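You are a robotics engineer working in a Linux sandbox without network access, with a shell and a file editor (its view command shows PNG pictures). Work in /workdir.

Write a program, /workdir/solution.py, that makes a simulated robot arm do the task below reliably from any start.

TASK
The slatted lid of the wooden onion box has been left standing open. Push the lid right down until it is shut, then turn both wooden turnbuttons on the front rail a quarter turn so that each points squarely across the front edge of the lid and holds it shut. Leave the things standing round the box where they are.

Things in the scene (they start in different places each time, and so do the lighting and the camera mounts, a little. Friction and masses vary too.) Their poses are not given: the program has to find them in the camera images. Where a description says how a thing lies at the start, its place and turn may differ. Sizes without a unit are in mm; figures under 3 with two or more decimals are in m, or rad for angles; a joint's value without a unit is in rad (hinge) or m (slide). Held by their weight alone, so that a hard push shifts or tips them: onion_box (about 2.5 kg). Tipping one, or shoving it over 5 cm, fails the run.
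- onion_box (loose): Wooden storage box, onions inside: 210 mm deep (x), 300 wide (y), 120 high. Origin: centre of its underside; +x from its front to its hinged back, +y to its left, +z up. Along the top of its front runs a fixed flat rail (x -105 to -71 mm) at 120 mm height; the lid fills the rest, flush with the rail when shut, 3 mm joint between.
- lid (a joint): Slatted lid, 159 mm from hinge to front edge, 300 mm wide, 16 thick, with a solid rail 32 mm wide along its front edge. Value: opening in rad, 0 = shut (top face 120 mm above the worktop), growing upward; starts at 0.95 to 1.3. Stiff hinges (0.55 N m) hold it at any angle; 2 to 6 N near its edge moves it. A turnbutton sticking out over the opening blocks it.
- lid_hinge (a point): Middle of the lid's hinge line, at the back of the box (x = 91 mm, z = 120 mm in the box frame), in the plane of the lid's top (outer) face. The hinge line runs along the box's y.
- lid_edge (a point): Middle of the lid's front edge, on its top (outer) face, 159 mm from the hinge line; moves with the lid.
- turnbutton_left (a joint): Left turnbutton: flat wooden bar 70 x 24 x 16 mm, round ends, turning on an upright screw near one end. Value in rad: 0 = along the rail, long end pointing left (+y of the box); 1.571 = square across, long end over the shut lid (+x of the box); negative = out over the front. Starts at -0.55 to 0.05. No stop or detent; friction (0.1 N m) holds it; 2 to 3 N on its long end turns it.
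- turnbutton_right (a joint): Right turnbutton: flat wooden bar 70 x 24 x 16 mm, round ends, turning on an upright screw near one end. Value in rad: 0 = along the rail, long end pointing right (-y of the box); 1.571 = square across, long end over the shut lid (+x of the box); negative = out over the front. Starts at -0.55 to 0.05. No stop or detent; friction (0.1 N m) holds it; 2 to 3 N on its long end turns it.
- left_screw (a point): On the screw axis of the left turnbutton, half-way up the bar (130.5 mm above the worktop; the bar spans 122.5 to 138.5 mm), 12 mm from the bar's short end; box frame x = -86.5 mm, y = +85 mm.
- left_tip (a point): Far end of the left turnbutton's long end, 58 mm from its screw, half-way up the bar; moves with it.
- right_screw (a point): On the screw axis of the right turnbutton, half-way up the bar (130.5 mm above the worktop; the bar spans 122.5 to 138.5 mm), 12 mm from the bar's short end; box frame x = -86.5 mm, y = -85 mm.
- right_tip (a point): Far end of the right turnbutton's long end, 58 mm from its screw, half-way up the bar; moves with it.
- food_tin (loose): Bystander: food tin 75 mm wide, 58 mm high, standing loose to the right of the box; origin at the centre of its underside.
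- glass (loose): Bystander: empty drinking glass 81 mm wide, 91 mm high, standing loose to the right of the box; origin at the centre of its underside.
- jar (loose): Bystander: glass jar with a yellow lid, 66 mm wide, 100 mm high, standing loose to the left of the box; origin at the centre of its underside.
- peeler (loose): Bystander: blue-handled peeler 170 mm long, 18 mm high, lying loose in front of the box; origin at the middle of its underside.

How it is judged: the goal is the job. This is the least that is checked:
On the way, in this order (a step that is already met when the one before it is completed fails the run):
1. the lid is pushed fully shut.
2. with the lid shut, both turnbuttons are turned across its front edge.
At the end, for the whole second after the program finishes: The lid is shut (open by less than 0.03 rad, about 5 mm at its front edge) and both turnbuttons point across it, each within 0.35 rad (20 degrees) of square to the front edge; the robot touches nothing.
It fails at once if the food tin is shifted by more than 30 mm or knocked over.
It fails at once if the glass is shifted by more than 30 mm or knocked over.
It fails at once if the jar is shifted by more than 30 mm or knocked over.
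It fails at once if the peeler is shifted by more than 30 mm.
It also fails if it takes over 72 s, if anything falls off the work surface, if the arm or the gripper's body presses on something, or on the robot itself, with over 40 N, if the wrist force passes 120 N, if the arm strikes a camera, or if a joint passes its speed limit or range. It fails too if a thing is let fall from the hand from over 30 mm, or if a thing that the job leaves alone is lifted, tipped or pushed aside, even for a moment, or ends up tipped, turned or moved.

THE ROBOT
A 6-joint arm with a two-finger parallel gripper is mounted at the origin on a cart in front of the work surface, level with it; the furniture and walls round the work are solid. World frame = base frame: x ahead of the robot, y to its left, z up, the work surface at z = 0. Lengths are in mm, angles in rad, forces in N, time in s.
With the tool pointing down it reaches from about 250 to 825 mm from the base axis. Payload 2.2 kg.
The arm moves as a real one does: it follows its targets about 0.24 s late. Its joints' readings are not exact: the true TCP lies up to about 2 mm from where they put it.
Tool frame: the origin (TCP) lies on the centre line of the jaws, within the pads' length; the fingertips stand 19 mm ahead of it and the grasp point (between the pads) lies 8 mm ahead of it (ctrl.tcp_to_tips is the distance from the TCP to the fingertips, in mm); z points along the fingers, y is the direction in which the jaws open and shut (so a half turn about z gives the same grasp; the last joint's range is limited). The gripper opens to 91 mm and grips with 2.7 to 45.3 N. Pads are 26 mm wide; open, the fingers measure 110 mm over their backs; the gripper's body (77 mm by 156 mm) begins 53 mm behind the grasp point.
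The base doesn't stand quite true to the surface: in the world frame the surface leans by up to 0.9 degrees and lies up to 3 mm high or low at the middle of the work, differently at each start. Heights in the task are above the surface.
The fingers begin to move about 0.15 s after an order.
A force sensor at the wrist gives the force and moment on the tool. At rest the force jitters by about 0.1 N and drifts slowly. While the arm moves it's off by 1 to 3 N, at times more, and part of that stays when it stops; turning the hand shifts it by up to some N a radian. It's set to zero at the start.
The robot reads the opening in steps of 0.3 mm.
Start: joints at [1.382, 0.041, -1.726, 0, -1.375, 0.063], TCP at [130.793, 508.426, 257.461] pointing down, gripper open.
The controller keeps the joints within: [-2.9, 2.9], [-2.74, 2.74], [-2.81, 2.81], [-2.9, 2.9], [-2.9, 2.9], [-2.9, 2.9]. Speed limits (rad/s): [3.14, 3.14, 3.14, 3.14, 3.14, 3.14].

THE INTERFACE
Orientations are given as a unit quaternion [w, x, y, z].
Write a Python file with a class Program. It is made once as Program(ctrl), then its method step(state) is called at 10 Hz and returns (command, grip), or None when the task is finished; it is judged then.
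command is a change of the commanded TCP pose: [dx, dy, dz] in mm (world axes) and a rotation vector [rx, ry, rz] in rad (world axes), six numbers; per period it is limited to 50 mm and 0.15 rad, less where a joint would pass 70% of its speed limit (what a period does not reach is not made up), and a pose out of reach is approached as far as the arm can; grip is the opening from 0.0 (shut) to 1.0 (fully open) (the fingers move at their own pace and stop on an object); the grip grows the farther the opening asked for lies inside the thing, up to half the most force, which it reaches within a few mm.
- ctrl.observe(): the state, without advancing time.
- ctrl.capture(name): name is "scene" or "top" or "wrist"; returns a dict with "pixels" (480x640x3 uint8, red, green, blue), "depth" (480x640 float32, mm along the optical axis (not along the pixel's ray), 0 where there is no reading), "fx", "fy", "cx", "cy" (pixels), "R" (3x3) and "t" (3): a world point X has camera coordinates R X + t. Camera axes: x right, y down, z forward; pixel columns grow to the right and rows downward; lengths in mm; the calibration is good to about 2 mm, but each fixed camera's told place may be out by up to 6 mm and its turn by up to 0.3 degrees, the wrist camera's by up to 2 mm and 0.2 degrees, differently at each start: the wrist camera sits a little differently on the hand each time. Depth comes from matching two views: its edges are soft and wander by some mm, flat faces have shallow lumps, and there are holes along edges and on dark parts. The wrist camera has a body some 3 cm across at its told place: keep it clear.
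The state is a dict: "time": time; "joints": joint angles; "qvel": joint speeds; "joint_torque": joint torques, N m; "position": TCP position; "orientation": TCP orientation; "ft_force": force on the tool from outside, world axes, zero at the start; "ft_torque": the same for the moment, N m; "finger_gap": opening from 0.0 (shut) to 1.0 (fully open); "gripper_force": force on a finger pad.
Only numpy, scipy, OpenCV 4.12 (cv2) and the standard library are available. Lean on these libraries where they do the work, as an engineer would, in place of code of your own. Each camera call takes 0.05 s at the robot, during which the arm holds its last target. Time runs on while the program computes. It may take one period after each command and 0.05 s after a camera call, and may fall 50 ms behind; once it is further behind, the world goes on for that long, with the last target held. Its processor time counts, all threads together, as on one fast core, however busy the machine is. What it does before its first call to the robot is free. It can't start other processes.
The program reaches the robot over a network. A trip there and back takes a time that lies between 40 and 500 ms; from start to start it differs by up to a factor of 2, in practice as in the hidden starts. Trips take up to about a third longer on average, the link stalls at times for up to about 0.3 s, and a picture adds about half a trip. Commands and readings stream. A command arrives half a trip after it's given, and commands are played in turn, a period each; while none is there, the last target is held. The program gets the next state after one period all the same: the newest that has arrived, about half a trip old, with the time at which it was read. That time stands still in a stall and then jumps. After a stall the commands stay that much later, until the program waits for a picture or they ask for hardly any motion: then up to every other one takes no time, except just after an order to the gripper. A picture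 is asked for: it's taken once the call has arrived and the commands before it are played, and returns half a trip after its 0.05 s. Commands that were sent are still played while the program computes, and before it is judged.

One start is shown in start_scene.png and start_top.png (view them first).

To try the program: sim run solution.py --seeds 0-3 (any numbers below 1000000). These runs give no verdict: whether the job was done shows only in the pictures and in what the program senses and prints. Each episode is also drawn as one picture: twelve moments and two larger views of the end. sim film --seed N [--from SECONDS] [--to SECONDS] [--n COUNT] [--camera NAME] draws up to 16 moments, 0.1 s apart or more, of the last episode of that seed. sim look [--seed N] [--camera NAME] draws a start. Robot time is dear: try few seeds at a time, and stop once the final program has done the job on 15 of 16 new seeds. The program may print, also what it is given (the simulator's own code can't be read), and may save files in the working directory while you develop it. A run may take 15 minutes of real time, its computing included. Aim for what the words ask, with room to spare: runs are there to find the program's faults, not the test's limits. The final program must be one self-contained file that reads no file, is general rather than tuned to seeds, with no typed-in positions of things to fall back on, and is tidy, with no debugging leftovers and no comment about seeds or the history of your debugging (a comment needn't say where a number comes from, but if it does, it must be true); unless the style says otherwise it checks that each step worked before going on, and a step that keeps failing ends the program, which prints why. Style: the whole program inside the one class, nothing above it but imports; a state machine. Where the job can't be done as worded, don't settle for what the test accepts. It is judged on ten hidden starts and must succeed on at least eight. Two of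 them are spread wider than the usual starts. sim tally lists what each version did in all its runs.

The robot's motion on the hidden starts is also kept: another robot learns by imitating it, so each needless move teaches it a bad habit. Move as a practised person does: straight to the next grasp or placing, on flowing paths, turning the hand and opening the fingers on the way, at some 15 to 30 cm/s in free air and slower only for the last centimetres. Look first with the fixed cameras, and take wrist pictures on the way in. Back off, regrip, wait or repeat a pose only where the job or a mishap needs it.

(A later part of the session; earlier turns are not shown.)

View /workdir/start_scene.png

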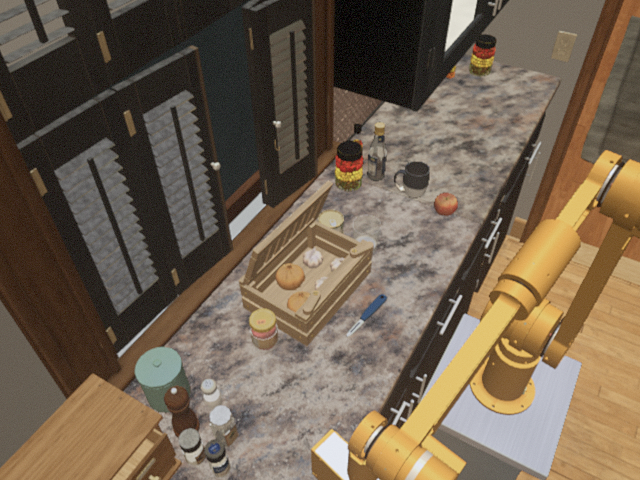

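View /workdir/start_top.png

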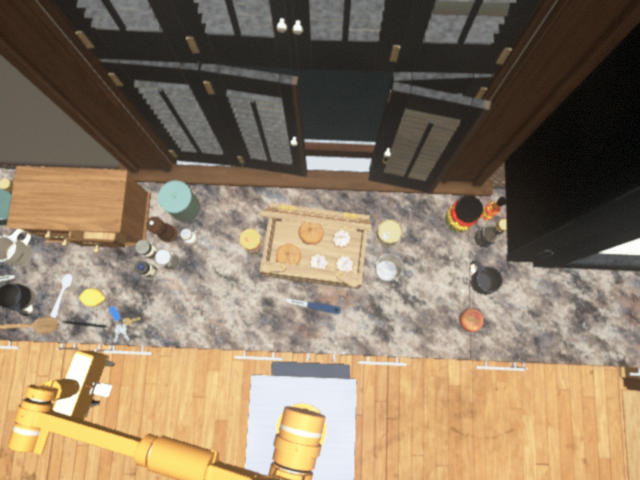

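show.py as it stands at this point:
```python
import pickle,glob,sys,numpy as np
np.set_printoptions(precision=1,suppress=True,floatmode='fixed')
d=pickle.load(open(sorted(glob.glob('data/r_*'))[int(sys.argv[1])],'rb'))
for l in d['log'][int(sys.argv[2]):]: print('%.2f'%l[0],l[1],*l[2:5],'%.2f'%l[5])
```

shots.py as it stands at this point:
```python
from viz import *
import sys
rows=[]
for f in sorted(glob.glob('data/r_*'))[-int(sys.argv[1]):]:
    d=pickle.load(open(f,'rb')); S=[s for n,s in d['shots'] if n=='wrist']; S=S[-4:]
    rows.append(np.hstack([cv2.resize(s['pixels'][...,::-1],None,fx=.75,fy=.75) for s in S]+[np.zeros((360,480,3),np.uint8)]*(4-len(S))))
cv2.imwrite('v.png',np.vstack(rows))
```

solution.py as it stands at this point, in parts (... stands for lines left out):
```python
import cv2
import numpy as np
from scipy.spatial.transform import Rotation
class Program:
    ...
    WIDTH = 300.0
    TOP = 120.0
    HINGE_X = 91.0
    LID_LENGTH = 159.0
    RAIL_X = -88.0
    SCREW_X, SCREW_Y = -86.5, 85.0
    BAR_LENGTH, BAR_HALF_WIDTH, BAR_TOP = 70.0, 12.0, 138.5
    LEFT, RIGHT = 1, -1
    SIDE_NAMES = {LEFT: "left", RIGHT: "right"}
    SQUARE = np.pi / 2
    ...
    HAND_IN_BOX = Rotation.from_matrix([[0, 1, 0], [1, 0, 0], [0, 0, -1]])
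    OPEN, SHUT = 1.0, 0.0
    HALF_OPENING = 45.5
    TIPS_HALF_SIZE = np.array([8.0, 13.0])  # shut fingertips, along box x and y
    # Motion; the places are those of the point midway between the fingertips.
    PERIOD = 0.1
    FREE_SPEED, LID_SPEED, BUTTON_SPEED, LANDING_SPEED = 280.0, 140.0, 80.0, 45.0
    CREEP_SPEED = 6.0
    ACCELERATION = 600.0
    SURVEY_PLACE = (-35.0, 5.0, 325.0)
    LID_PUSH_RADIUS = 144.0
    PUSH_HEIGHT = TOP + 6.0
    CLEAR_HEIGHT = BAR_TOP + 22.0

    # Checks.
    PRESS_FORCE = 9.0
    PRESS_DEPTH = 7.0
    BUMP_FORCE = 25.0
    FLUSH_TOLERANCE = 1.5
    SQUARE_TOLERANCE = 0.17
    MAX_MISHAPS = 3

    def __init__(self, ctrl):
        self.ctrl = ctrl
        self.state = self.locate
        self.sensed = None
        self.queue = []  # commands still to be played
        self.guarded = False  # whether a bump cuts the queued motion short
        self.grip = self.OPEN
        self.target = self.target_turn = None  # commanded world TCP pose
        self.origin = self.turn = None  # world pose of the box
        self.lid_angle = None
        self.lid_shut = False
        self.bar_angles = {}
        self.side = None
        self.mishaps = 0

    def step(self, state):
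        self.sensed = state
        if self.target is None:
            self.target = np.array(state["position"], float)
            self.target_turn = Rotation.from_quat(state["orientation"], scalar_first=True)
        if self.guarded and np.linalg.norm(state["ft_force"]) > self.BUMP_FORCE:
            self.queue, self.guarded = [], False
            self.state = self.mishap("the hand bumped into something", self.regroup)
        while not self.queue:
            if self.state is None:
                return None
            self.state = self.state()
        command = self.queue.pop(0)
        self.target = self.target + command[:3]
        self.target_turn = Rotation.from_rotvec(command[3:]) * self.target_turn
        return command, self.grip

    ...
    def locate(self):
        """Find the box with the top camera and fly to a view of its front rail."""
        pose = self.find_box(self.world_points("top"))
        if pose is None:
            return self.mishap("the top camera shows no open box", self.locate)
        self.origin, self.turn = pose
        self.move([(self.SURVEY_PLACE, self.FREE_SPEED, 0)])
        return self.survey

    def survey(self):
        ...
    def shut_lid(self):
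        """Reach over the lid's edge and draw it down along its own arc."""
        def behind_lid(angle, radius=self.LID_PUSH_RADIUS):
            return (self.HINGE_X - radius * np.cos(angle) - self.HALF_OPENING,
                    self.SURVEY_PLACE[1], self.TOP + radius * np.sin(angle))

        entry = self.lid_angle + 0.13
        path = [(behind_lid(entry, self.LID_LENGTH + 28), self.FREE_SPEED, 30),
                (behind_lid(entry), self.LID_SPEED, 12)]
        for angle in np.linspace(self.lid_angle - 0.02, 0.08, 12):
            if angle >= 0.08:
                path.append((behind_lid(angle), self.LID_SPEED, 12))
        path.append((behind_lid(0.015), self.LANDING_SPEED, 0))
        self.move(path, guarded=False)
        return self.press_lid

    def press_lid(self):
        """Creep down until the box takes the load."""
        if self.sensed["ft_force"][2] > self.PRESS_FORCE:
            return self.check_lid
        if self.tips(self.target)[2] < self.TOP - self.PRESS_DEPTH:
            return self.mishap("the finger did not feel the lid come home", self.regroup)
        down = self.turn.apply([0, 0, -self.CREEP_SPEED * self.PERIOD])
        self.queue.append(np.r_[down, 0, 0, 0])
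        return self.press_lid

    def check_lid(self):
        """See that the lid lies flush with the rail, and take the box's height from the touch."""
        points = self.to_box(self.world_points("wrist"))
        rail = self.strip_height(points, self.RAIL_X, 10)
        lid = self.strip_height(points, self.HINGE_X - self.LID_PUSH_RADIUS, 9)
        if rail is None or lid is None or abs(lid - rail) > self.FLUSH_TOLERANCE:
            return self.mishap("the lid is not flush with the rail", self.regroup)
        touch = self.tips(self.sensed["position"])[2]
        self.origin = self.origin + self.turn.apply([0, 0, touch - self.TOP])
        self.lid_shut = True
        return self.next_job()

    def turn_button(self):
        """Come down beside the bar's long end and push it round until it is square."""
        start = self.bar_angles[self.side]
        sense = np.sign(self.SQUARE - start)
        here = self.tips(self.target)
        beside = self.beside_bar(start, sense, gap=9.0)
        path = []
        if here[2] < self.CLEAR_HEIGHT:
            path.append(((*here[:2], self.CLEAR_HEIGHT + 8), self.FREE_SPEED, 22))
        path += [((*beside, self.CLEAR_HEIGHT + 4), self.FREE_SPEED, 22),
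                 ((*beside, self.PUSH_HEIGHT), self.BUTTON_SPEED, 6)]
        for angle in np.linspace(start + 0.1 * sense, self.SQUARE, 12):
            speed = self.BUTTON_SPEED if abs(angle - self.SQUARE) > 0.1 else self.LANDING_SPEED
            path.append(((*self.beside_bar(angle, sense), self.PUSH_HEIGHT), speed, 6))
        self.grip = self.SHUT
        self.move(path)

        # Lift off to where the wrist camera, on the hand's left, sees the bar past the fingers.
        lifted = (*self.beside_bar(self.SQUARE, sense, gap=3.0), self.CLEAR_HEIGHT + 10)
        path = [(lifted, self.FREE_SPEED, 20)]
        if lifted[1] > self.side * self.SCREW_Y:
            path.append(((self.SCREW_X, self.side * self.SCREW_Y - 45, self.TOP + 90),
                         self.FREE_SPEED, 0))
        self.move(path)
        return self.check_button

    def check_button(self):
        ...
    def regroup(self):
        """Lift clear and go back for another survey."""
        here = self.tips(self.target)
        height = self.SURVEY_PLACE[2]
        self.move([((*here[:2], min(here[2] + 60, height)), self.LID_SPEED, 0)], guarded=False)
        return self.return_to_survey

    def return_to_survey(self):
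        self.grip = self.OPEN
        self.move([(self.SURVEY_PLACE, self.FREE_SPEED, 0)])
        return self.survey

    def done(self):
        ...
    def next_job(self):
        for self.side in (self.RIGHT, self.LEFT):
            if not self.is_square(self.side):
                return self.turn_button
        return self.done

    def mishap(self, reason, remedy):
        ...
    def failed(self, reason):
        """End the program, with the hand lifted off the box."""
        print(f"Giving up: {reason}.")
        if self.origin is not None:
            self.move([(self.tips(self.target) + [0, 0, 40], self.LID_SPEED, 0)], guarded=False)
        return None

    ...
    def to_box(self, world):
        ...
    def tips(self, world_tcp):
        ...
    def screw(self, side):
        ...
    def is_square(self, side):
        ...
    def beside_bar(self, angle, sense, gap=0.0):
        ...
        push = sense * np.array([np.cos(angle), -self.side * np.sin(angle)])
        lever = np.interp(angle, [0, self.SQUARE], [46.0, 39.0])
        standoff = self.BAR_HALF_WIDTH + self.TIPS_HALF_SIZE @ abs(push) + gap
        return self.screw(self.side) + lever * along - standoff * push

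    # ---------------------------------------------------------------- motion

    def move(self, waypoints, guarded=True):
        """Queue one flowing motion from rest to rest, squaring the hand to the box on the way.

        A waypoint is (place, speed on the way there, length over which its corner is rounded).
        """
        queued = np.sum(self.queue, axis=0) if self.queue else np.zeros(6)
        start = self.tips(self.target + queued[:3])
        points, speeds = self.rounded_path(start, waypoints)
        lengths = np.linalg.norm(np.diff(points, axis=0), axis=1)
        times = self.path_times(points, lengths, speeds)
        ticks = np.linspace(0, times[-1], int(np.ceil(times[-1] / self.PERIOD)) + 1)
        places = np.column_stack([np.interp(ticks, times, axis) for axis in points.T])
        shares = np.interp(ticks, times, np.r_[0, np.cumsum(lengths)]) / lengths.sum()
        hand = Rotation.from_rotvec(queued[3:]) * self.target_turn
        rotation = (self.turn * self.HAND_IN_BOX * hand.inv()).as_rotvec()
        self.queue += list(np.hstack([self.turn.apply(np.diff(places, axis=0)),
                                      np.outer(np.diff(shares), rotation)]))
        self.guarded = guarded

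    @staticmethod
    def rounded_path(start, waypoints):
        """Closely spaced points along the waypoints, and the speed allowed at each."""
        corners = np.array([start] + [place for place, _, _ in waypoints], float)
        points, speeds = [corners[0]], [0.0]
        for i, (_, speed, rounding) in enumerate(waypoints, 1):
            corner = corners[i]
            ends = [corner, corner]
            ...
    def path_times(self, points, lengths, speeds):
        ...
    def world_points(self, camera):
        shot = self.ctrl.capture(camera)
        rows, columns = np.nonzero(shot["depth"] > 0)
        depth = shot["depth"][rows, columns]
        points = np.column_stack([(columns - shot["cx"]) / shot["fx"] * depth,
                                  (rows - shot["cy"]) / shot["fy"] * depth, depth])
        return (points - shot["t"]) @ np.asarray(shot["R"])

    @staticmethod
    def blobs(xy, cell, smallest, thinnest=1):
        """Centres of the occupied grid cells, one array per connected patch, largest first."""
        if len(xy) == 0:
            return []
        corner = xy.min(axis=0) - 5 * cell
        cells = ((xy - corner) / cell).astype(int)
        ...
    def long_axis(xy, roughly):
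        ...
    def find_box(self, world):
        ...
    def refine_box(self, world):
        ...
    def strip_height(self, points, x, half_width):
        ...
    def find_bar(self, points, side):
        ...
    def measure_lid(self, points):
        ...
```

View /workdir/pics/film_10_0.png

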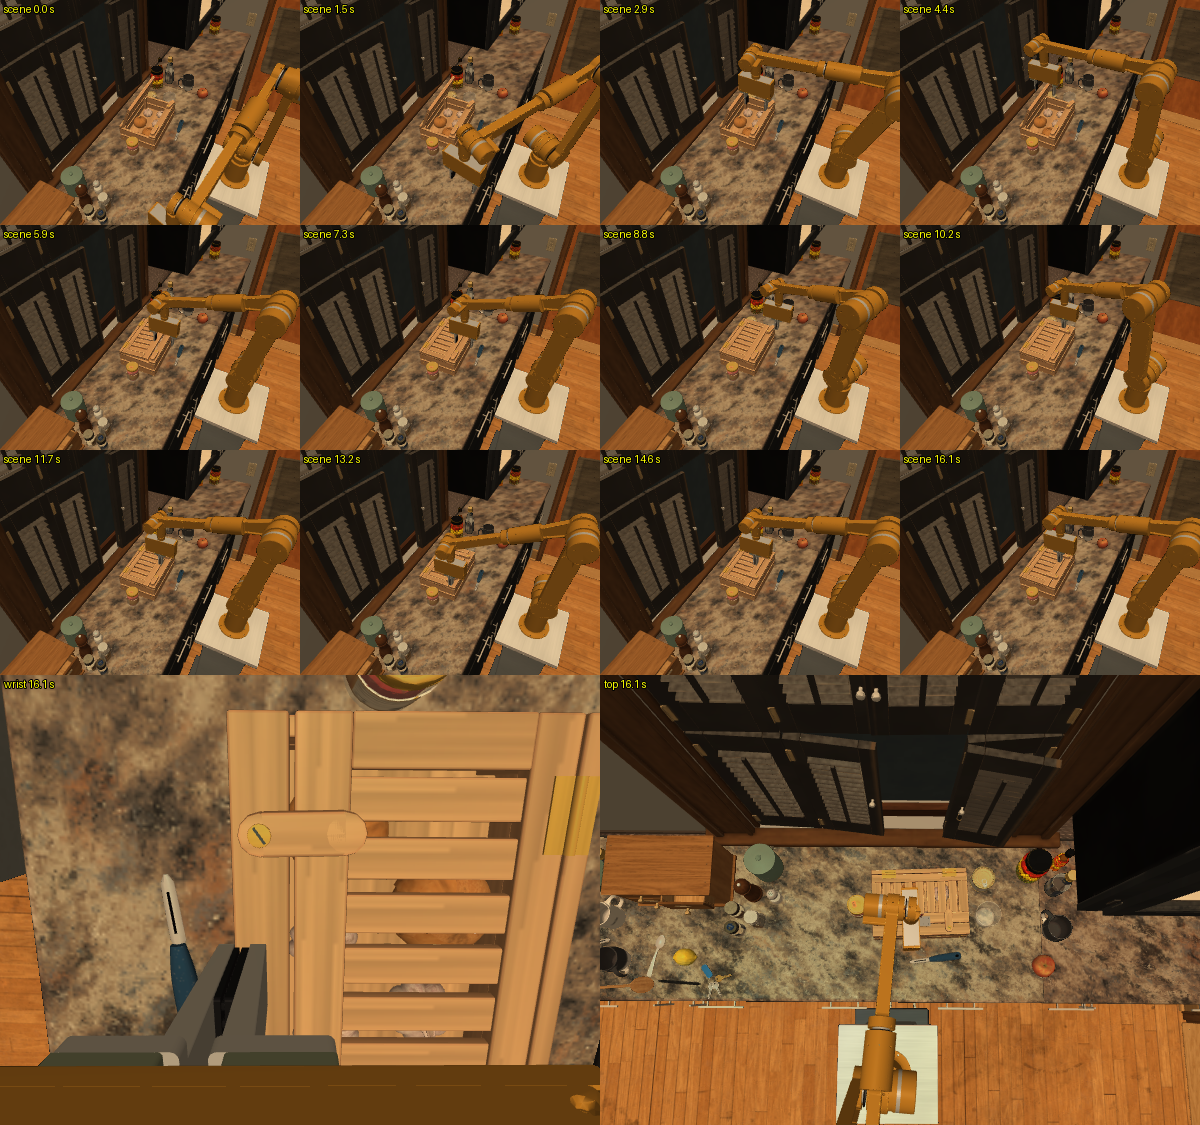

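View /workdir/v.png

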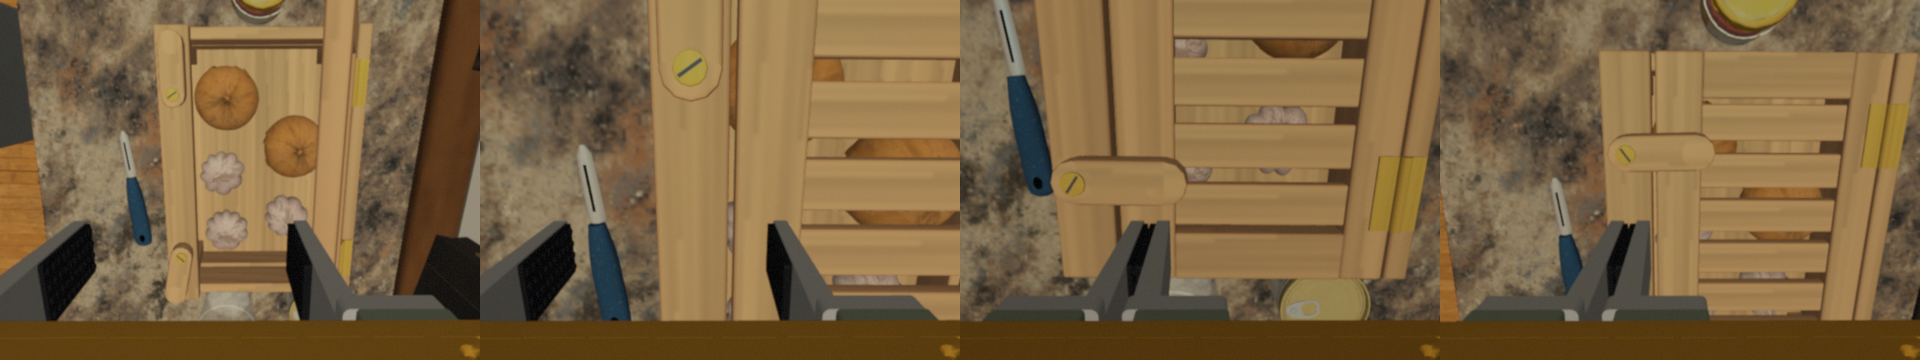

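```bash
cd /workdir; python3 - <<'E'
s=open('solution.py').read()
def rep(a,b):
    global s
    assert s.count(a)==1,a
    s=s.replace(a,b)
rep('''        self.queue = []  # commands still to be played
        self.guarded = False  # whether a bump cuts the queued motion short
''','''        self.queue = []  # (command, grip) pairs still to be played
''')
rep('''        if self.guarded and np.linalg.norm(state["ft_force"]) > self.BUMP_FORCE:
            self.queue, self.guarded = [], False
''','''        if self.queue and self.resistance(self.queue[0][0][:3]) > self.BUMP_FORCE:
            self.queue = []
''')
rep("        command = self.queue.pop(0)\n","        command, self.grip = self.queue.pop(0)\n")
rep("PUSH_HEIGHT = TOP + 6.0","PUSH_HEIGHT = TOP + 7.0")
rep('''    CLEAR_HEIGHT = BAR_TOP + 22.0
''','''    CLEAR_HEIGHT = BAR_TOP + 26.0
    GRIP_CHANGE_TRAVEL = 22.0  # the fingers move only once the hand has lifted off this far
''')
rep("PRESS_DEPTH = 7.0","PRESS_DEPTH = 10.0\n    TOUCH_TOLERANCE = 5.0")
rep('''        self.lid_shut = False
''','''        self.lid_shut = False
        self.press_force = self.PRESS_FORCE
''')
rep('''        path.append((behind_lid(0.015), self.LANDING_SPEED, 0))
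        self.move(path, guarded=False)
''','''        path.append((behind_lid(0.0), self.LANDING_SPEED, 0))
        self.move(path)
''')
rep('''        if self.sensed["ft_force"][2] > self.PRESS_FORCE:
            return self.check_lid
''','''        down = self.turn.apply([0, 0, -self.CREEP_SPEED * self.PERIOD])
        force = self.resistance(down)
        arrived = self.tips(self.sensed["position"])[2] < self.TOP + self.TOUCH_TOLERANCE
        if arrived and force > self.press_force:
            return self.check_lid
        if force > self.BUMP_FORCE:
            return self.mishap("something holds the lid up", self.regroup)
''')
rep('''        down = self.turn.apply([0, 0, -self.CREEP_SPEED * self.PERIOD])
        self.queue.append(np.r_[down, 0, 0, 0])
''','''        self.queue.append((np.r_[down, 0, 0, 0], self.grip))
''')
rep('''            return self.mishap("the lid is not flush with the rail", self.regroup)
''','''            self.press_force += self.PRESS_FORCE / 2
            return self.mishap("the lid is not seen flush with the rail", self.press_lid)
''')
rep('''            path.append(((*here[:2], self.CLEAR_HEIGHT + 8), self.FREE_SPEED, 22))
        path += [((*beside, self.CLEAR_HEIGHT + 4), self.FREE_SPEED, 22),''','''            path.append(((*here[:2], self.CLEAR_HEIGHT), self.FREE_SPEED, 22))
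        path += [((*beside, self.CLEAR_HEIGHT), self.FREE_SPEED, 22),''')
rep('''        self.grip = self.SHUT
        self.move(path)
''','''        self.move(path, self.SHUT)
''')
rep("self.CLEAR_HEIGHT + 10)","self.CLEAR_HEIGHT + 6)")
rep('''        self.move(path)
        return self.check_button''','''        self.move(path, self.SHUT)
        return self.check_button''')
rep("        self.move(path)\n","        self.move(path, self.OPEN)\n")
rep('''        self.move([(self.SURVEY_PLACE, self.FREE_SPEED, 0)])
        return self.survey

    def survey''','''        self.move([(self.SURVEY_PLACE, self.FREE_SPEED, 0)], self.OPEN)
        return self.survey

    def survey''')
a=s.index("        here = self.tips(self.target)\n        height = "); b=s.index("    def done")
s=s[:a]+'''        here = self.tips(self.target)
        lifted = (*here[:2], min(here[2] + 70, self.SURVEY_PLACE[2]))
        self.move([(lifted, self.LID_SPEED, 20), (self.SURVEY_PLACE, self.FREE_SPEED, 0)], self.OPEN)
        return self.survey

'''+s[b:]
rep('''        for self.side in (self.RIGHT, self.LEFT):
            if not self.is_square(self.side):
''','''        for side in (self.RIGHT, self.LEFT):
            if not self.is_square(side):
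                self.side = side
''')
rep("self.LID_SPEED, 0)], guarded=False)","self.LID_SPEED, 0)], self.grip)")
rep("def move(self, waypoints, guarded=True):",'''def resistance(self, direction):
        """The part of the sensed force that opposes a motion in this world direction."""
        return -np.dot(self.sensed["ft_force"], direction) / (np.linalg.norm(direction) + 1e-9)

    def move(self, waypoints, grip):''')
rep("queued = np.sum(self.queue, axis=0) if self.queue else np.zeros(6)","queued = sum((command for command, _ in self.queue), np.zeros(6))")
rep('''        lengths = np.linalg.norm(np.diff(points, axis=0), axis=1)
''','''        if len(points) < 3:
            return
        lengths = np.linalg.norm(np.diff(points, axis=0), axis=1)
''')
a=s.index("        shares = np.interp"); b=s.index("    @staticmethod\n    def rounded_path")
s=s[:a]+'''        travel = np.interp(ticks, times, np.r_[0, np.cumsum(lengths)])
        hand = Rotation.from_rotvec(queued[3:]) * self.target_turn
        rotation = (self.turn * self.HAND_IN_BOX * hand.inv()).as_rotvec()
        commands = np.hstack([self.turn.apply(np.diff(places, axis=0)),
                              np.outer(np.diff(travel) / travel[-1], rotation)])
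        grip_before = self.queue[-1][1] if self.queue else self.grip
        self.queue += [(command, grip if gone > self.GRIP_CHANGE_TRAVEL else grip_before)
                       for command, gone in zip(commands, travel[1:])]

'''+s[b:]
open('solution.py','w').write(s)
E
python3 - <<'E'
import solution,pickle,glob
class C:
    def capture(s,n): return s.d[n]
c=C()
for f in sorted(glob.glob('data/g_*')):
    c.d=pickle.load(open(f,'rb')); p=solution.Program(c)
    for n in ('top','scene'):
        r=p.find_box(p.world_points(n)); print(n, r and (r[0].round(1),r[1].as_rotvec().round(3)))
E
cat solution.py wrap.txt > dev.py; sim run dev.py --seeds 10-13; python3 show.py -1 34 | head -60; python3 shots.py 4
```

View /workdir/v.png

```text
top (array([549. , -74.3,   5.7]), array([ 0.012, -0.006, -0.098]))
scene None
top (array([ 527.8, -108.5,   -1.1]), array([ 0.002, -0.014, -0.277]))
scene None
top (array([558. , 125.6,  -9.8]), array([ 0.003,  0.011, -0.139]))
scene None
top (array([ 533.5, -104.6,    4.5]), array([ 0.008, -0.001,  0.033]))
scene (array([ 518.3, -108.6,    1.6]), array([0.012, 0.002, 0.024]))
top (array([5.043e+02, 2.480e+01, 1.000e-01]), array([ 0.013, -0.001,  0.057]))
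scene None
top (array([548.5, -78.1,  -3.1]), array([-0.003,  0.009, -0.298]))
scene None
seed 10: ran (16.29 s)
  peaks (forces smoothed over 0.04 s; joint_speed as a share of its limit): {'wrist_N': 28.22, 'joint_speed': 0.25}
  printed:
    0.00 ->survey None {} [ 545.6 -147.9    3.3] -0.169 [0. 0. 0.]
    3.33 ->press_lid 1.13 {1: -0.462, -1: -0.122} [ 544.2 -149.5   -1.3] -0.182 [ 0.1  0.3 -0.4]
    6.47 ->check_button 1.13 {1: -0.462, -1: -0.122} [ 544.3 -149.5    1.1] -0.182 [-5.4  1.1 12.6]
    Done: lid shut, turnbuttons at 1.55 rad (left) and 1.53 rad (right).
    14.70 ->None 1.13 {1: 1.548, -1: 1.529} [ 545.3 -149.7    1.1] -0.182 [-0.4  0.5 -0.7]
seed 11: ran (16.05 s)
  peaks (forces smoothed over 0.04 s; joint_speed as a share of its limit): {'wrist_N': 27.41, 'joint_speed': 0.24}
  printed:
    0.00 ->survey None {} [562.8 -79.2  -2.2] -0.072 [0. 0. 0.]
    3.17 ->press_lid 0.998 {1: 0.004, -1: -0.495} [574.6 -81.4  -2.9] -0.073 [-0.7 -0.3 -0.3]
    6.33 ->check_button 0.998 {1: 0.004, -1: -0.495} [574.6 -81.4  -1.9] -0.073 [-4.2  0.5 10.1]
    Done: lid shut, turnbuttons at 1.57 rad (left) and 1.56 rad (right).
    14.34 ->None 0.998 {1: 1.573, -1: 1.562} [575.3 -82.1  -1.9] -0.073 [-0.1  0.9 -0.5]
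seed 12: ran (15.87 s)
  peaks (forces smoothed over 0.04 s; joint_speed as a share of its limit): {'wrist_N': 21.53, 'joint_speed': 0.24}
  printed:
    0.00 ->survey None {} [532.7  41.2  -1.1] -0.029 [0. 0. 0.]
    2.70 ->press_lid 1.067 {1: -0.403, -1: -0.144} [535.8  34.3   4. ] -0.032 [-0.5  1.1 -1.3]
    6.33 ->check_button 1.067 {1: -0.403, -1: -0.144} [535.8  34.3   1.4] -0.032 [-3.7  0.   9.8]
    Done: lid shut, turnbuttons at 1.65 rad (left) and 1.57 rad (right).
    14.28 ->None 1.067 {1: 1.645, -1: 1.568} [561.2  37.5   1.7] -0.032 [-0.1 -0.8  1.1]
seed 13: ran (15.74 s)
  peaks (forces smoothed over 0.04 s; joint_speed as a share of its limit): {'wrist_N': 20.48, 'joint_speed': 0.25}
  printed:
    0.00 ->survey None {} [547.3 -19.9   5.3] 0.056 [0. 0. 0.]
    3.08 ->press_lid 0.977 {1: 0.02, -1: -0.182} [539.8 -22.    2. ] 0.07 [-0.1 -0.7 -0.7]
    6.30 ->check_button 0.977 {1: 0.02, -1: -0.182} [539.8 -22.    0.8] 0.07 [-2.6  0.4  9.8]
    Done: lid shut, turnbuttons at 1.52 rad (left) and 1.60 rad (right).
    14.00 ->None 0.977 {1: 1.515, -1: 1.6} [539.7 -23.5   0.8] 0.07 [1.  0.7 1. ]
seed 10 drawn, picture: /workdir/pics/film_14_10.png
seed 11 drawn, picture: /workdir/pics/film_14_11.png
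seed 12 drawn, picture: /workdir/pics/film_14_12.png
seed 13 drawn, picture: /workdir/pics/film_14_13.png
4 run
3.72 press_lid [-25.3   5.0 269.1] [-48.1   8.2 325.6] [-0.2  0.2  0.2] 1.00
3.72 press_lid [-20.2   5.0 257.9] [-48.1   8.2 325.6] [-0.2  0.2  0.2] 1.00
4.03 press_lid [-20.3   5.0 250.1] [-39.4   6.3 314.3] [0.5 0.3 0.5] 1.00
4.12 press_lid [-26.3   5.0 244.4] [-38.1   6.0 307.7] [-0.8 -0.8 -0.1] 1.00
4.22 press_lid [-37.2   5.0 237.7] [-34.9   5.8 298.0] [-0.3  0.4  0.5] 1.00
4.33 press_lid [-47.9   5.0 229.4] [-30.4   5.5 285.0] [ 0.5 -1.2 -1.2] 1.00
4.42 press_lid [-57.7   5.0 220.2] [-25.8   5.4 272.1] [ 0.9  0.1 -0.6] 1.00
4.53 press_lid [-66.7   5.0 210.1] [-23.2   5.3 261.3] [ 0.2  0.3 -0.0] 1.00
4.62 press_lid [-74.6   5.0 199.2] [-24.3   5.3 252.4] [-1.0  0.1  0.8] 1.00
4.72 press_lid [-81.5   5.0 187.6] [-29.9   5.3 242.8] [-0.5 -0.0 -0.8] 1.00
4.83 press_lid [-87.3   5.0 175.4] [-37.4   5.3 236.4] [0.7 0.2 3.6] 1.00
4.91 press_lid [-91.9   5.0 162.7] [-44.6   5.3 230.7] [0.3 0.2 3.3] 1.00
5.03 press_lid [-95.3   5.0 149.7] [-55.5   5.3 220.2] [-0.1 -1.3  3.8] 1.00
5.12 press_lid [-97.4   5.0 136.6] [-64.3   5.4 210.1] [-1.1  0.8  4.6] 1.00
5.21 press_lid [-98.2   5.0 127.4] [-71.1   5.4 201.1] [-0.8  0.6  2.9] 1.00
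5.32 press_lid [-98.4   5.0 122.7] [-78.8   5.4 188.6] [-1.3  0.0  2.8] 1.00
5.42 press_lid [-98.5   5.0 120.0] [-85.3   5.5 175.5] [-0.2  0.5  3.4] 1.00
5.52 press_lid [-98.5   5.0 119.4] [-89.5   5.4 164.3] [0.8 1.3 2.1] 1.00
5.62 press_lid [-98.5   5.0 118.8] [-92.9   5.4 152.4] [1.2 0.7 1.5] 1.00
5.72 press_lid [-98.5   5.0 118.2] [-94.8   5.4 143.4] [ 0.9 -0.5  1.6] 1.00
5.82 press_lid [-98.5   5.0 117.6] [-96.3   5.4 134.3] [ 1.9 -1.1  1.3] 1.00
5.92 press_lid [-98.5   5.0 117.0] [-97.5   5.3 127.3] [2.1 0.3 1.4] 1.00
6.03 press_lid [-98.5   5.0 116.4] [-98.1   5.2 123.6] [ 1.4 -0.3  1.4] 1.00
6.12 press_lid [-98.5   5.0 115.8] [-98.2   5.2 121.6] [ 1.5 -0.4  1.9] 1.00
6.22 press_lid [-98.5   5.0 115.2] [-98.2   5.2 121.0] [-1.5  0.2  8.7] 1.00
6.33 check_button [-98.5   5.0 117.2] [-98.1   5.2 120.0] [-4.2  0.2 10.2] 1.00
6.81 check_button [-98.5   5.0 126.1] [-97.7   5.2 119.8] [-10.7   1.2  23.2] 1.00
6.91 check_button [-98.5   5.0 140.7] [-97.2   5.2 119.7] [-10.4   1.6  24.5] 1.00
7.01 check_button [-99.2   3.1 153.7] [-97.2   5.2 119.7] [-10.6   1.8  24.4] 1.00
7.11 check_button [-101.2   -2.7  161.1] [-97.2   5.2 119.7] [-10.6   1.7  24.3] 1.00
7.19 check_button [-104.9  -13.3  164.4] [-98.0   5.2 120.1] [ 0.6 -0.3  0.2] 1.00
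7.30 check_button [-110.6  -29.6  164.5] [-103.4    5.0  124.9] [-0.6 -0.8 -1.0] 0.93
7.41 check_button [-118.2  -51.4  164.5] [-102.4    3.4  138.9] [-0.5 -0.1 -0.8] 0.80
7.51 check_button [-126.1  -73.9  164.5] [-101.6   -0.8  151.1] [-0.7  1.1  0.3] 0.68
7.61 check_button [-132.0  -90.9  164.4] [-103.5   -9.0  158.5] [-1.0  0.7 -0.4] 0.56
7.71 check_button [-135.9 -102.0  161.4] [-106.3  -22.2  163.6] [-0.2  0.7  0.4] 0.43
7.81 check_button [-137.9 -107.7  154.5] [-109.3  -39.9  168.2] [1.2 0.4 1.7] 0.31
7.91 check_button [-138.4 -109.2  144.9] [-115.1  -59.5  169.8] [-0.8 -1.3 -0.2] 0.19
8.01 check_button [-138.4 -109.2  137.0] [-121.6  -77.3  169.6] [-0.3  0.1  0.2] 0.07
8.11 check_button [-138.0 -109.6  129.8] [-127.9  -91.2  167.6] [ 0.5 -0.2  0.2] 0.01
8.21 check_button [-134.4 -112.3  127.0] [-132.4 -100.4  162.8] [ 0.1 -0.5  0.6] 0.01
8.31 check_button [-128.1 -117.1  127.0] [-135.0 -105.3  155.5] [ 0.7 -0.4  0.3] 0.01
8.39 check_button [-122.0 -122.1  127.0] [-136.5 -107.3  147.9] [-0.5 -0.5  0.6] 0.01
8.51 check_button [-115.5 -126.6  127.0] [-137.0 -108.9  138.2] [ 0.4 -0.1 -0.8] 0.01
8.61 check_button [-108.4 -130.2  127.0] [-136.1 -110.5  131.8] [-0.2 -0.6  0.5] 0.01
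8.71 check_button [-101.1 -133.1  127.0] [-135.4 -113.0  125.8] [-1.2  0.1 -0.5] 0.01
8.80 check_button [ -93.4 -134.9  127.0] [-129.9 -117.0  125.3] [-2.4  0.0  0.1] 0.01
8.90 check_button [ -85.5 -135.3  127.0] [-123.3 -121.6  125.5] [-2.7 -0.1 -2.1] 0.01
9.01 check_button [ -77.7 -134.4  127.0] [-115.0 -126.2  126.4] [-2.3  0.1 -1.5] 0.01
9.11 check_button [ -70.1 -132.0  127.0] [-106.9 -129.5  127.1] [-3.8  0.5 -2.0] 0.01
9.21 check_button [ -63.2 -128.3  127.0] [ -99.0 -131.9  127.4] [-2.4  0.2  0.2] 0.01
9.31 check_button [ -57.0 -123.3  127.0] [ -90.8 -134.3  127.8] [-3.7  1.4  0.1] 0.01
9.41 check_button [ -51.9 -117.3  127.0] [ -82.9 -135.8  128.1] [-3.3  0.5 -0.2] 0.01
9.51 check_button [ -48.9 -112.5  127.0] [ -75.2 -134.6  128.1] [-2.6 -0.5 -0.7] 0.01
9.61 check_button [ -47.5 -110.0  127.0] [ -68.2 -131.3  128.1] [-3.1 -0.8  0.3] 0.01
9.71 check_button [ -47.5 -110.2  129.5] [ -61.7 -126.6  128.0] [-2.8 -1.4 -0.3] 0.01
9.81 check_button [ -47.5 -110.7  136.7] [ -56.1 -121.3  128.0] [-2.2 -2.3  0.5] 0.01
9.90 check_button [ -47.5 -111.5  148.8] [ -52.2 -116.7  128.0] [-2.7 -2.4  0.4] 0.01
10.01 check_button [ -47.5 -112.3  160.8] [ -49.5 -112.8  128.2] [-1.6 -1.5 -0.8] 0.01
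10.10 check_button [ -47.5 -112.8  168.0] [ -48.4 -111.1  129.5] [ 0.1 -1.4 -1.6] 0.01
Exception ignored on flushing sys.stdout:
BrokenPipeError: [Errno 32] Broken pipe
```

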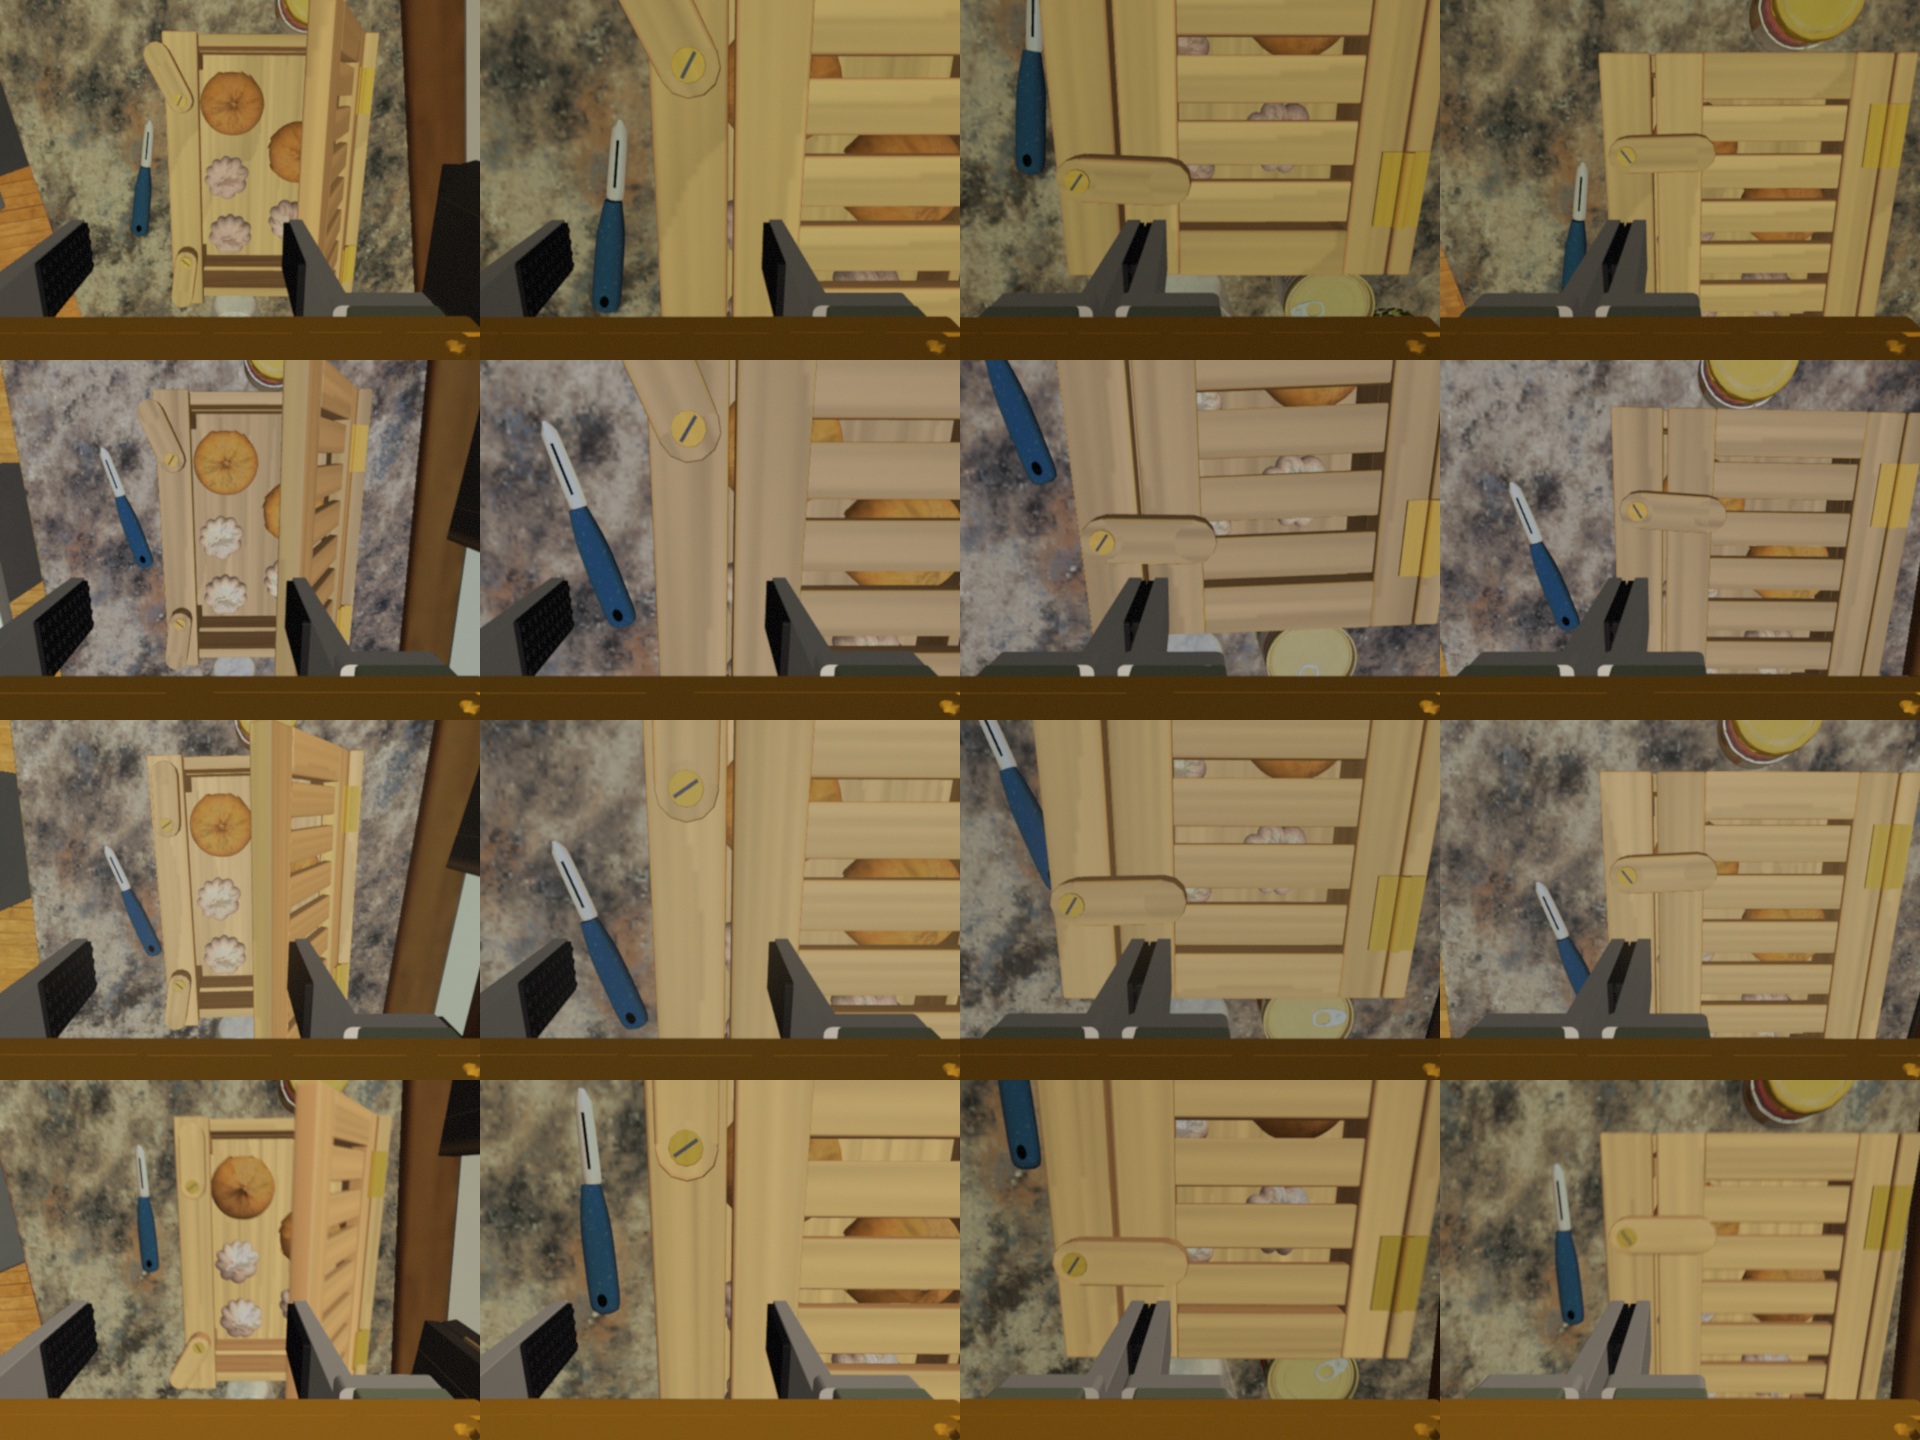

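```bash
cd /workdir; python3 show.py -3 34; python3 - <<'E'
import pickle,glob
print(pickle.load(open(sorted(glob.glob('data/r_*'))[-3],'rb'))['o'])
E
```

```text
3.93 press_lid [-35.1   5.0 239.2] [-14.7   6.1 277.8] [-0.6  1.1 -0.3] 1.00
4.04 press_lid [-46.0   5.0 231.0] [-13.2   5.6 265.3] [-0.4  0.9  0.4] 1.00
4.14 press_lid [-56.2   5.0 221.8] [-15.7   5.2 255.4] [-0.3  1.0 -0.4] 1.00
4.23 press_lid [-65.4   5.0 211.6] [-21.8   4.2 247.5] [ 0.2  1.4 -0.4] 1.00
4.34 press_lid [-73.6   5.0 200.6] [-30.5   3.5 241.3] [0.8 2.7 2.3] 1.00
4.44 press_lid [-80.8   5.0 188.9] [-40.2   3.4 234.1] [0.6 1.0 3.4] 1.00
4.54 press_lid [-86.8   5.0 176.6] [-50.2   3.3 225.3] [0.2 0.2 3.8] 1.00
4.63 press_lid [-91.5   5.0 163.8] [-58.6   3.3 216.7] [-0.4 -0.2  2.3] 1.00
4.73 press_lid [-95.1   5.0 150.5] [-67.1   3.3 206.4] [-0.5  0.2  1.9] 1.00
4.83 press_lid [-97.3   5.0 137.1] [-74.8   3.3 195.2] [-1.1 -0.4  3.5] 1.00
4.94 press_lid [-98.2   5.0 127.6] [-82.0   3.3 182.2] [-0.7  1.2  2.5] 1.00
5.03 press_lid [-98.4   5.0 122.8] [-87.0   3.5 170.7] [-0.6 -0.5  2.3] 1.00
5.14 press_lid [-98.5   5.0 120.0] [-91.5   3.9 157.4] [-1.6 -0.8  1.1] 1.00
5.24 press_lid [-98.5   5.0 119.4] [-94.2   4.5 146.9] [-0.4 -0.5  1.5] 1.00
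5.34 press_lid [-98.5   5.0 118.8] [-96.1   5.0 137.2] [ 0.3 -1.1  0.9] 1.00
5.44 press_lid [-98.5   5.0 118.2] [-97.1   5.2 129.7] [ 0.2 -0.8  0.9] 1.00
5.53 press_lid [-98.5   5.0 117.6] [-97.7   5.4 125.3] [ 0.7 -0.3  0.7] 1.00
5.64 press_lid [-98.5   5.0 117.0] [-97.9   5.4 122.4] [ 0.6 -0.1  0.3] 1.00
5.74 press_lid [-98.5   5.0 116.4] [-98.0   5.4 120.9] [ 0.5 -0.1  0.6] 1.00
5.83 press_lid [-98.5   5.0 115.8] [-98.1   5.4 120.0] [ 0.7 -0.0  1.3] 1.00
5.93 press_lid [-98.5   5.0 115.2] [-98.2   5.4 119.1] [0.7 0.1 1.2] 1.00
6.03 press_lid [-98.5   5.0 114.6] [-98.3   5.4 118.4] [0.6 0.3 1.1] 1.00
6.14 press_lid [-98.5   5.0 114.0] [-98.3   5.4 117.6] [0.6 0.1 1.5] 1.00
6.24 press_lid [-98.5   5.0 113.4] [-98.3   5.4 117.4] [-1.4  0.2  6.6] 1.00
6.33 check_button [-98.5   5.0 118.9] [-98.3   5.4 120.0] [-3.6 -0.2  9.9] 1.00
6.66 check_button [-98.5   5.0 127.6] [-98.2   5.4 119.9] [-9.0 -0.6 19.4] 1.00
6.76 check_button [-98.5   5.0 141.8] [-98.2   5.4 119.9] [-9.1 -0.6 19.8] 1.00
6.86 check_button [-98.9   2.8 154.2] [-98.2   5.4 119.9] [-9.1 -0.6 19.8] 1.00
6.96 check_button [-100.1   -3.3  161.3] [-98.3   5.4 120.0] [-2.4  0.3 10.1] 1.00
7.06 check_button [-102.2  -14.3  164.4] [-101.8    4.7  121.8] [ 0.4  0.4 -2.0] 0.98
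7.16 check_button [-105.4  -31.1  164.5] [-103.0    4.3  131.6] [-1.9 -0.3 -0.6] 0.88
7.26 check_button [-109.7  -53.6  164.5] [-101.0    3.4  145.0] [-1.6 -0.1  0.7] 0.76
7.35 check_button [-114.5  -78.8  164.5] [-100.6   -1.5  154.3] [0.5 0.0 0.9] 0.65
7.46 check_button [-118.4  -99.0  164.5] [-101.5  -12.7  160.9] [-0.0  0.7  1.3] 0.52
7.56 check_button [-121.1 -113.5  163.4] [-101.3  -27.9  166.4] [ 0.7 -0.1 -0.5] 0.39
7.66 check_button [-122.8 -122.0  158.6] [-102.8  -47.7  169.6] [0.1 0.1 0.6] 0.27
7.76 check_button [-123.5 -125.8  149.8] [-106.8  -69.2  170.1] [-0.2  0.3  1.0] 0.15
7.86 check_button [-123.5 -126.1  141.4] [-110.6  -88.8  170.0] [ 0.0 -0.5  0.6] 0.04
7.96 check_button [-123.5 -126.1  133.6] [-114.4 -104.0  168.6] [-0.8  0.0  0.8] 0.01
8.06 check_button [-121.7 -126.6  128.1] [-117.9 -114.4  164.7] [-1.0 -0.4 -0.1] 0.01
8.16 check_button [-115.5 -128.3  127.0] [-119.9 -120.4  158.0] [-1.1  0.0 -0.3] 0.01
8.26 check_button [-108.0 -130.5  127.0] [-121.5 -123.3  148.9] [ 0.2 -0.7  0.2] 0.01
8.36 check_button [-100.7 -133.2  127.0] [-122.1 -124.7  140.3] [-0.3 -0.1 -0.2] 0.01
8.46 check_button [ -93.1 -135.0  127.0] [-120.8 -125.8  133.9] [-0.0  0.4  0.5] 0.01
8.54 check_button [ -85.4 -135.4  127.0] [-120.4 -126.7  128.2] [-0.8  0.1 -0.8] 0.01
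8.66 check_button [ -77.6 -134.4  127.0] [-114.6 -128.9  125.2] [-1.0 -0.4 -0.4] 0.01
8.76 check_button [ -70.2 -132.1  127.0] [-107.4 -131.2  125.4] [-2.8  0.1 -2.3] 0.01
8.86 check_button [ -63.3 -128.5  127.0] [ -99.4 -133.1  125.7] [-4.3 -0.1 -3.3] 0.01
8.96 check_button [ -57.2 -123.6  127.0] [ -90.6 -134.1  126.5] [-4.1 -1.7 -2.8] 0.01
9.06 check_button [ -52.1 -117.8  127.0] [ -82.3 -135.0  127.3] [-2.7 -0.1 -1.8] 0.01
9.16 check_button [ -48.9 -112.5  127.0] [ -74.6 -134.0  127.6] [-3.0 -2.8 -4.0] 0.01
9.26 check_button [ -47.5 -110.1  127.0] [ -67.4 -130.8  127.7] [-2.7 -3.5 -3.9] 0.01
9.36 check_button [ -47.5 -110.3  129.5] [ -60.7 -126.2  127.8] [-2.5 -3.9 -4.4] 0.01
9.46 check_button [ -47.5 -110.7  136.7] [ -55.2 -120.7  128.0] [-1.6 -3.7 -3.2] 0.01
9.56 check_button [ -47.5 -111.5  148.8] [ -51.2 -115.7  128.0] [-1.5 -2.9 -2.4] 0.01
9.64 check_button [ -47.5 -112.3  160.8] [ -49.0 -112.8  128.5] [-2.1 -2.6 -1.4] 0.01
9.75 check_button [ -47.5 -112.8  168.0] [ -46.6 -111.0  130.7] [-0.5 -2.9 -2.6] 0.01
9.86 check_button [ -47.5 -113.0  170.5] [ -46.9 -110.7  135.0] [-0.3 -2.9 -2.4] 0.01
9.96 check_button [ -64.1 -109.3  170.4] [ -62.2 -110.8  144.3] [0.1 0.3 0.3] 0.01
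10.28 check_button [ -66.5 -101.7  170.2] [ -61.9 -110.9  168.3] [-0.2  0.2 -0.8] 0.01
10.38 check_button [-71.0 -87.7 169.8] [ -62.3 -110.9  169.8] [-0.1  0.1  0.2] 0.01
10.48 check_button [-77.3 -68.0 169.3] [ -62.7 -110.9  170.7] [-0.3  0.0 -0.1] 0.01
10.58 check_button [-85.2 -43.0 168.6] [ -62.6 -109.4  172.5] [-0.1 -0.7 -0.6] 0.01
10.68 check_button [-93.6 -16.6 168.0] [ -62.5 -102.8  175.0] [ 0.3 -0.8  1.1] 0.01
10.78 check_button [-102.0    9.8  167.3] [-67.0 -90.3 173.9] [ 0.3 -1.4 -0.1] 0.01
10.88 check_button [-110.4   36.2  166.6] [-73.2 -72.6 172.4] [-1.3 -0.0 -0.4] 0.01
10.98 check_button [-118.7   62.1  165.9] [-79.8 -50.8 171.9] [1.6 0.3 1.9] 0.01
11.08 check_button [-125.5   83.5  165.3] [-87.3 -26.4 171.4] [ 0.2 -0.1  0.0] 0.01
11.18 check_button [-130.6   99.3  164.4] [-95.4  -0.7 170.7] [ 0.5 -1.7 -1.5] 0.01
11.28 check_button [-133.6  108.9  160.0] [-103.8   25.3  170.0] [-0.9  0.4 -0.7] 0.01
11.38 check_button [-135.1  113.5  151.8] [-111.4   47.9  169.4] [-1.6  1.5 -0.3] 0.01
11.48 check_button [-135.3  114.2  142.8] [-119.7   71.5  168.6] [-1.8 -0.1  0.5] 0.01
11.58 check_button [-135.3  114.2  134.8] [-126.2   88.6  167.3] [-0.7  0.6  1.7] 0.01
11.68 check_button [-134.1  114.9  128.6] [-129.8  101.1  165.2] [-0.9  0.9  0.9] 0.01
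11.78 check_button [-129.0  118.0  127.0] [-132.0  108.3  158.7] [-0.6  0.7 -0.0] 0.01
11.88 check_button [-122.3  122.2  127.0] [-133.6  111.4  150.2] [-0.2  0.3 -0.5] 0.01
11.98 check_button [-115.7  126.5  127.0] [-134.4  113.2  140.9] [-0.1 -0.4 -0.4] 0.01
12.08 check_button [-108.6  130.1  127.0] [-133.7  114.6  134.4] [-2.7 -0.1  2.8] 0.01
12.18 check_button [-101.3  133.0  127.0] [-133.3  115.8  128.2] [-3.4 -0.3  1.5] 0.01
12.28 check_button [-93.6 134.9 127.0] [-128.6  119.1  125.2] [-2.8 -0.5  2.3] 0.01
12.37 check_button [-85.7 135.4 127.0] [-122.2  122.5  125.5] [-1.9 -1.9 -1.5] 0.01
12.48 check_button [-77.9 134.4 127.0] [-113.3  127.1  126.2] [-3.7 -1.8 -0.8] 0.01
12.58 check_button [-70.3 132.1 127.0] [-105.9  130.9  126.7] [-4.2  0.1 -0.6] 0.01
12.68 check_button [-63.3 128.4 127.0] [-98.4 134.5 127.2] [-3.8 -0.1 -1.4] 0.01
12.78 check_button [-57.1 123.5 127.0] [-91.2 136.1 127.4] [-4.2  0.7 -2.0] 0.01
12.88 check_button [-52.0 117.5 127.0] [-83.1 135.9 127.4] [-3.5  1.8 -1.9] 0.01
12.98 check_button [-48.9 112.5 127.0] [-74.3 133.8 127.6] [-2.9  2.5 -3.4] 0.01
13.08 check_button [-47.5 110.0 127.0] [-66.6 130.5 127.8] [-3.8  1.2 -1.5] 0.01
13.18 check_button [-47.5 110.2 129.9] [-59.8 126.3 128.2] [-3.8  1.7 -1.3] 0.01
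13.28 check_button [-47.5 110.8 138.3] [-54.6 122.0 128.5] [-3.0  1.9 -0.7] 0.01
13.37 check_button [-47.5 111.7 152.2] [-51.2 117.5 128.5] [-2.5  2.7 -0.1] 0.01
13.47 check_button [-48.9 109.9 165.0] [-48.8 113.8 128.7] [-2.7  4.0 -2.4] 0.01
13.58 check_button [-52.5 103.6 174.4] [-48.1 112.3 130.1] [-0.2  3.4 -3.4] 0.01
13.68 check_button [-58.6  92.1 181.8] [-47.9 111.7 133.8] [-0.8  2.8 -3.6] 0.01
13.78 check_button [-67.3  75.9 190.6] [-47.9 110.9 144.7] [-0.5 -0.6 -0.1] 0.01
13.88 check_button [-75.7  60.3 199.0] [-48.0 109.6 156.2] [ 0.2 -0.2  1.7] 0.01
13.98 check_button [-81.7  49.1 205.1] [-50.3 104.8 168.5] [-0.2  0.8 -0.3] 0.01
14.08 check_button [-85.2  42.4 208.7] [-52.1  97.1 181.3] [1.7 0.3 0.4] 0.01
14.18 check_button [-86.5  40.0 210.0] [-58.6  84.5 190.7] [ 0.5  0.1 -0.1] 0.01
14.28 None [-96.4  36.1 210.0] [-75.7  67.0 198.9] [-0.1 -0.8  1.1] 0.01
[561.17031007  37.54170982   1.7357619 ]
```

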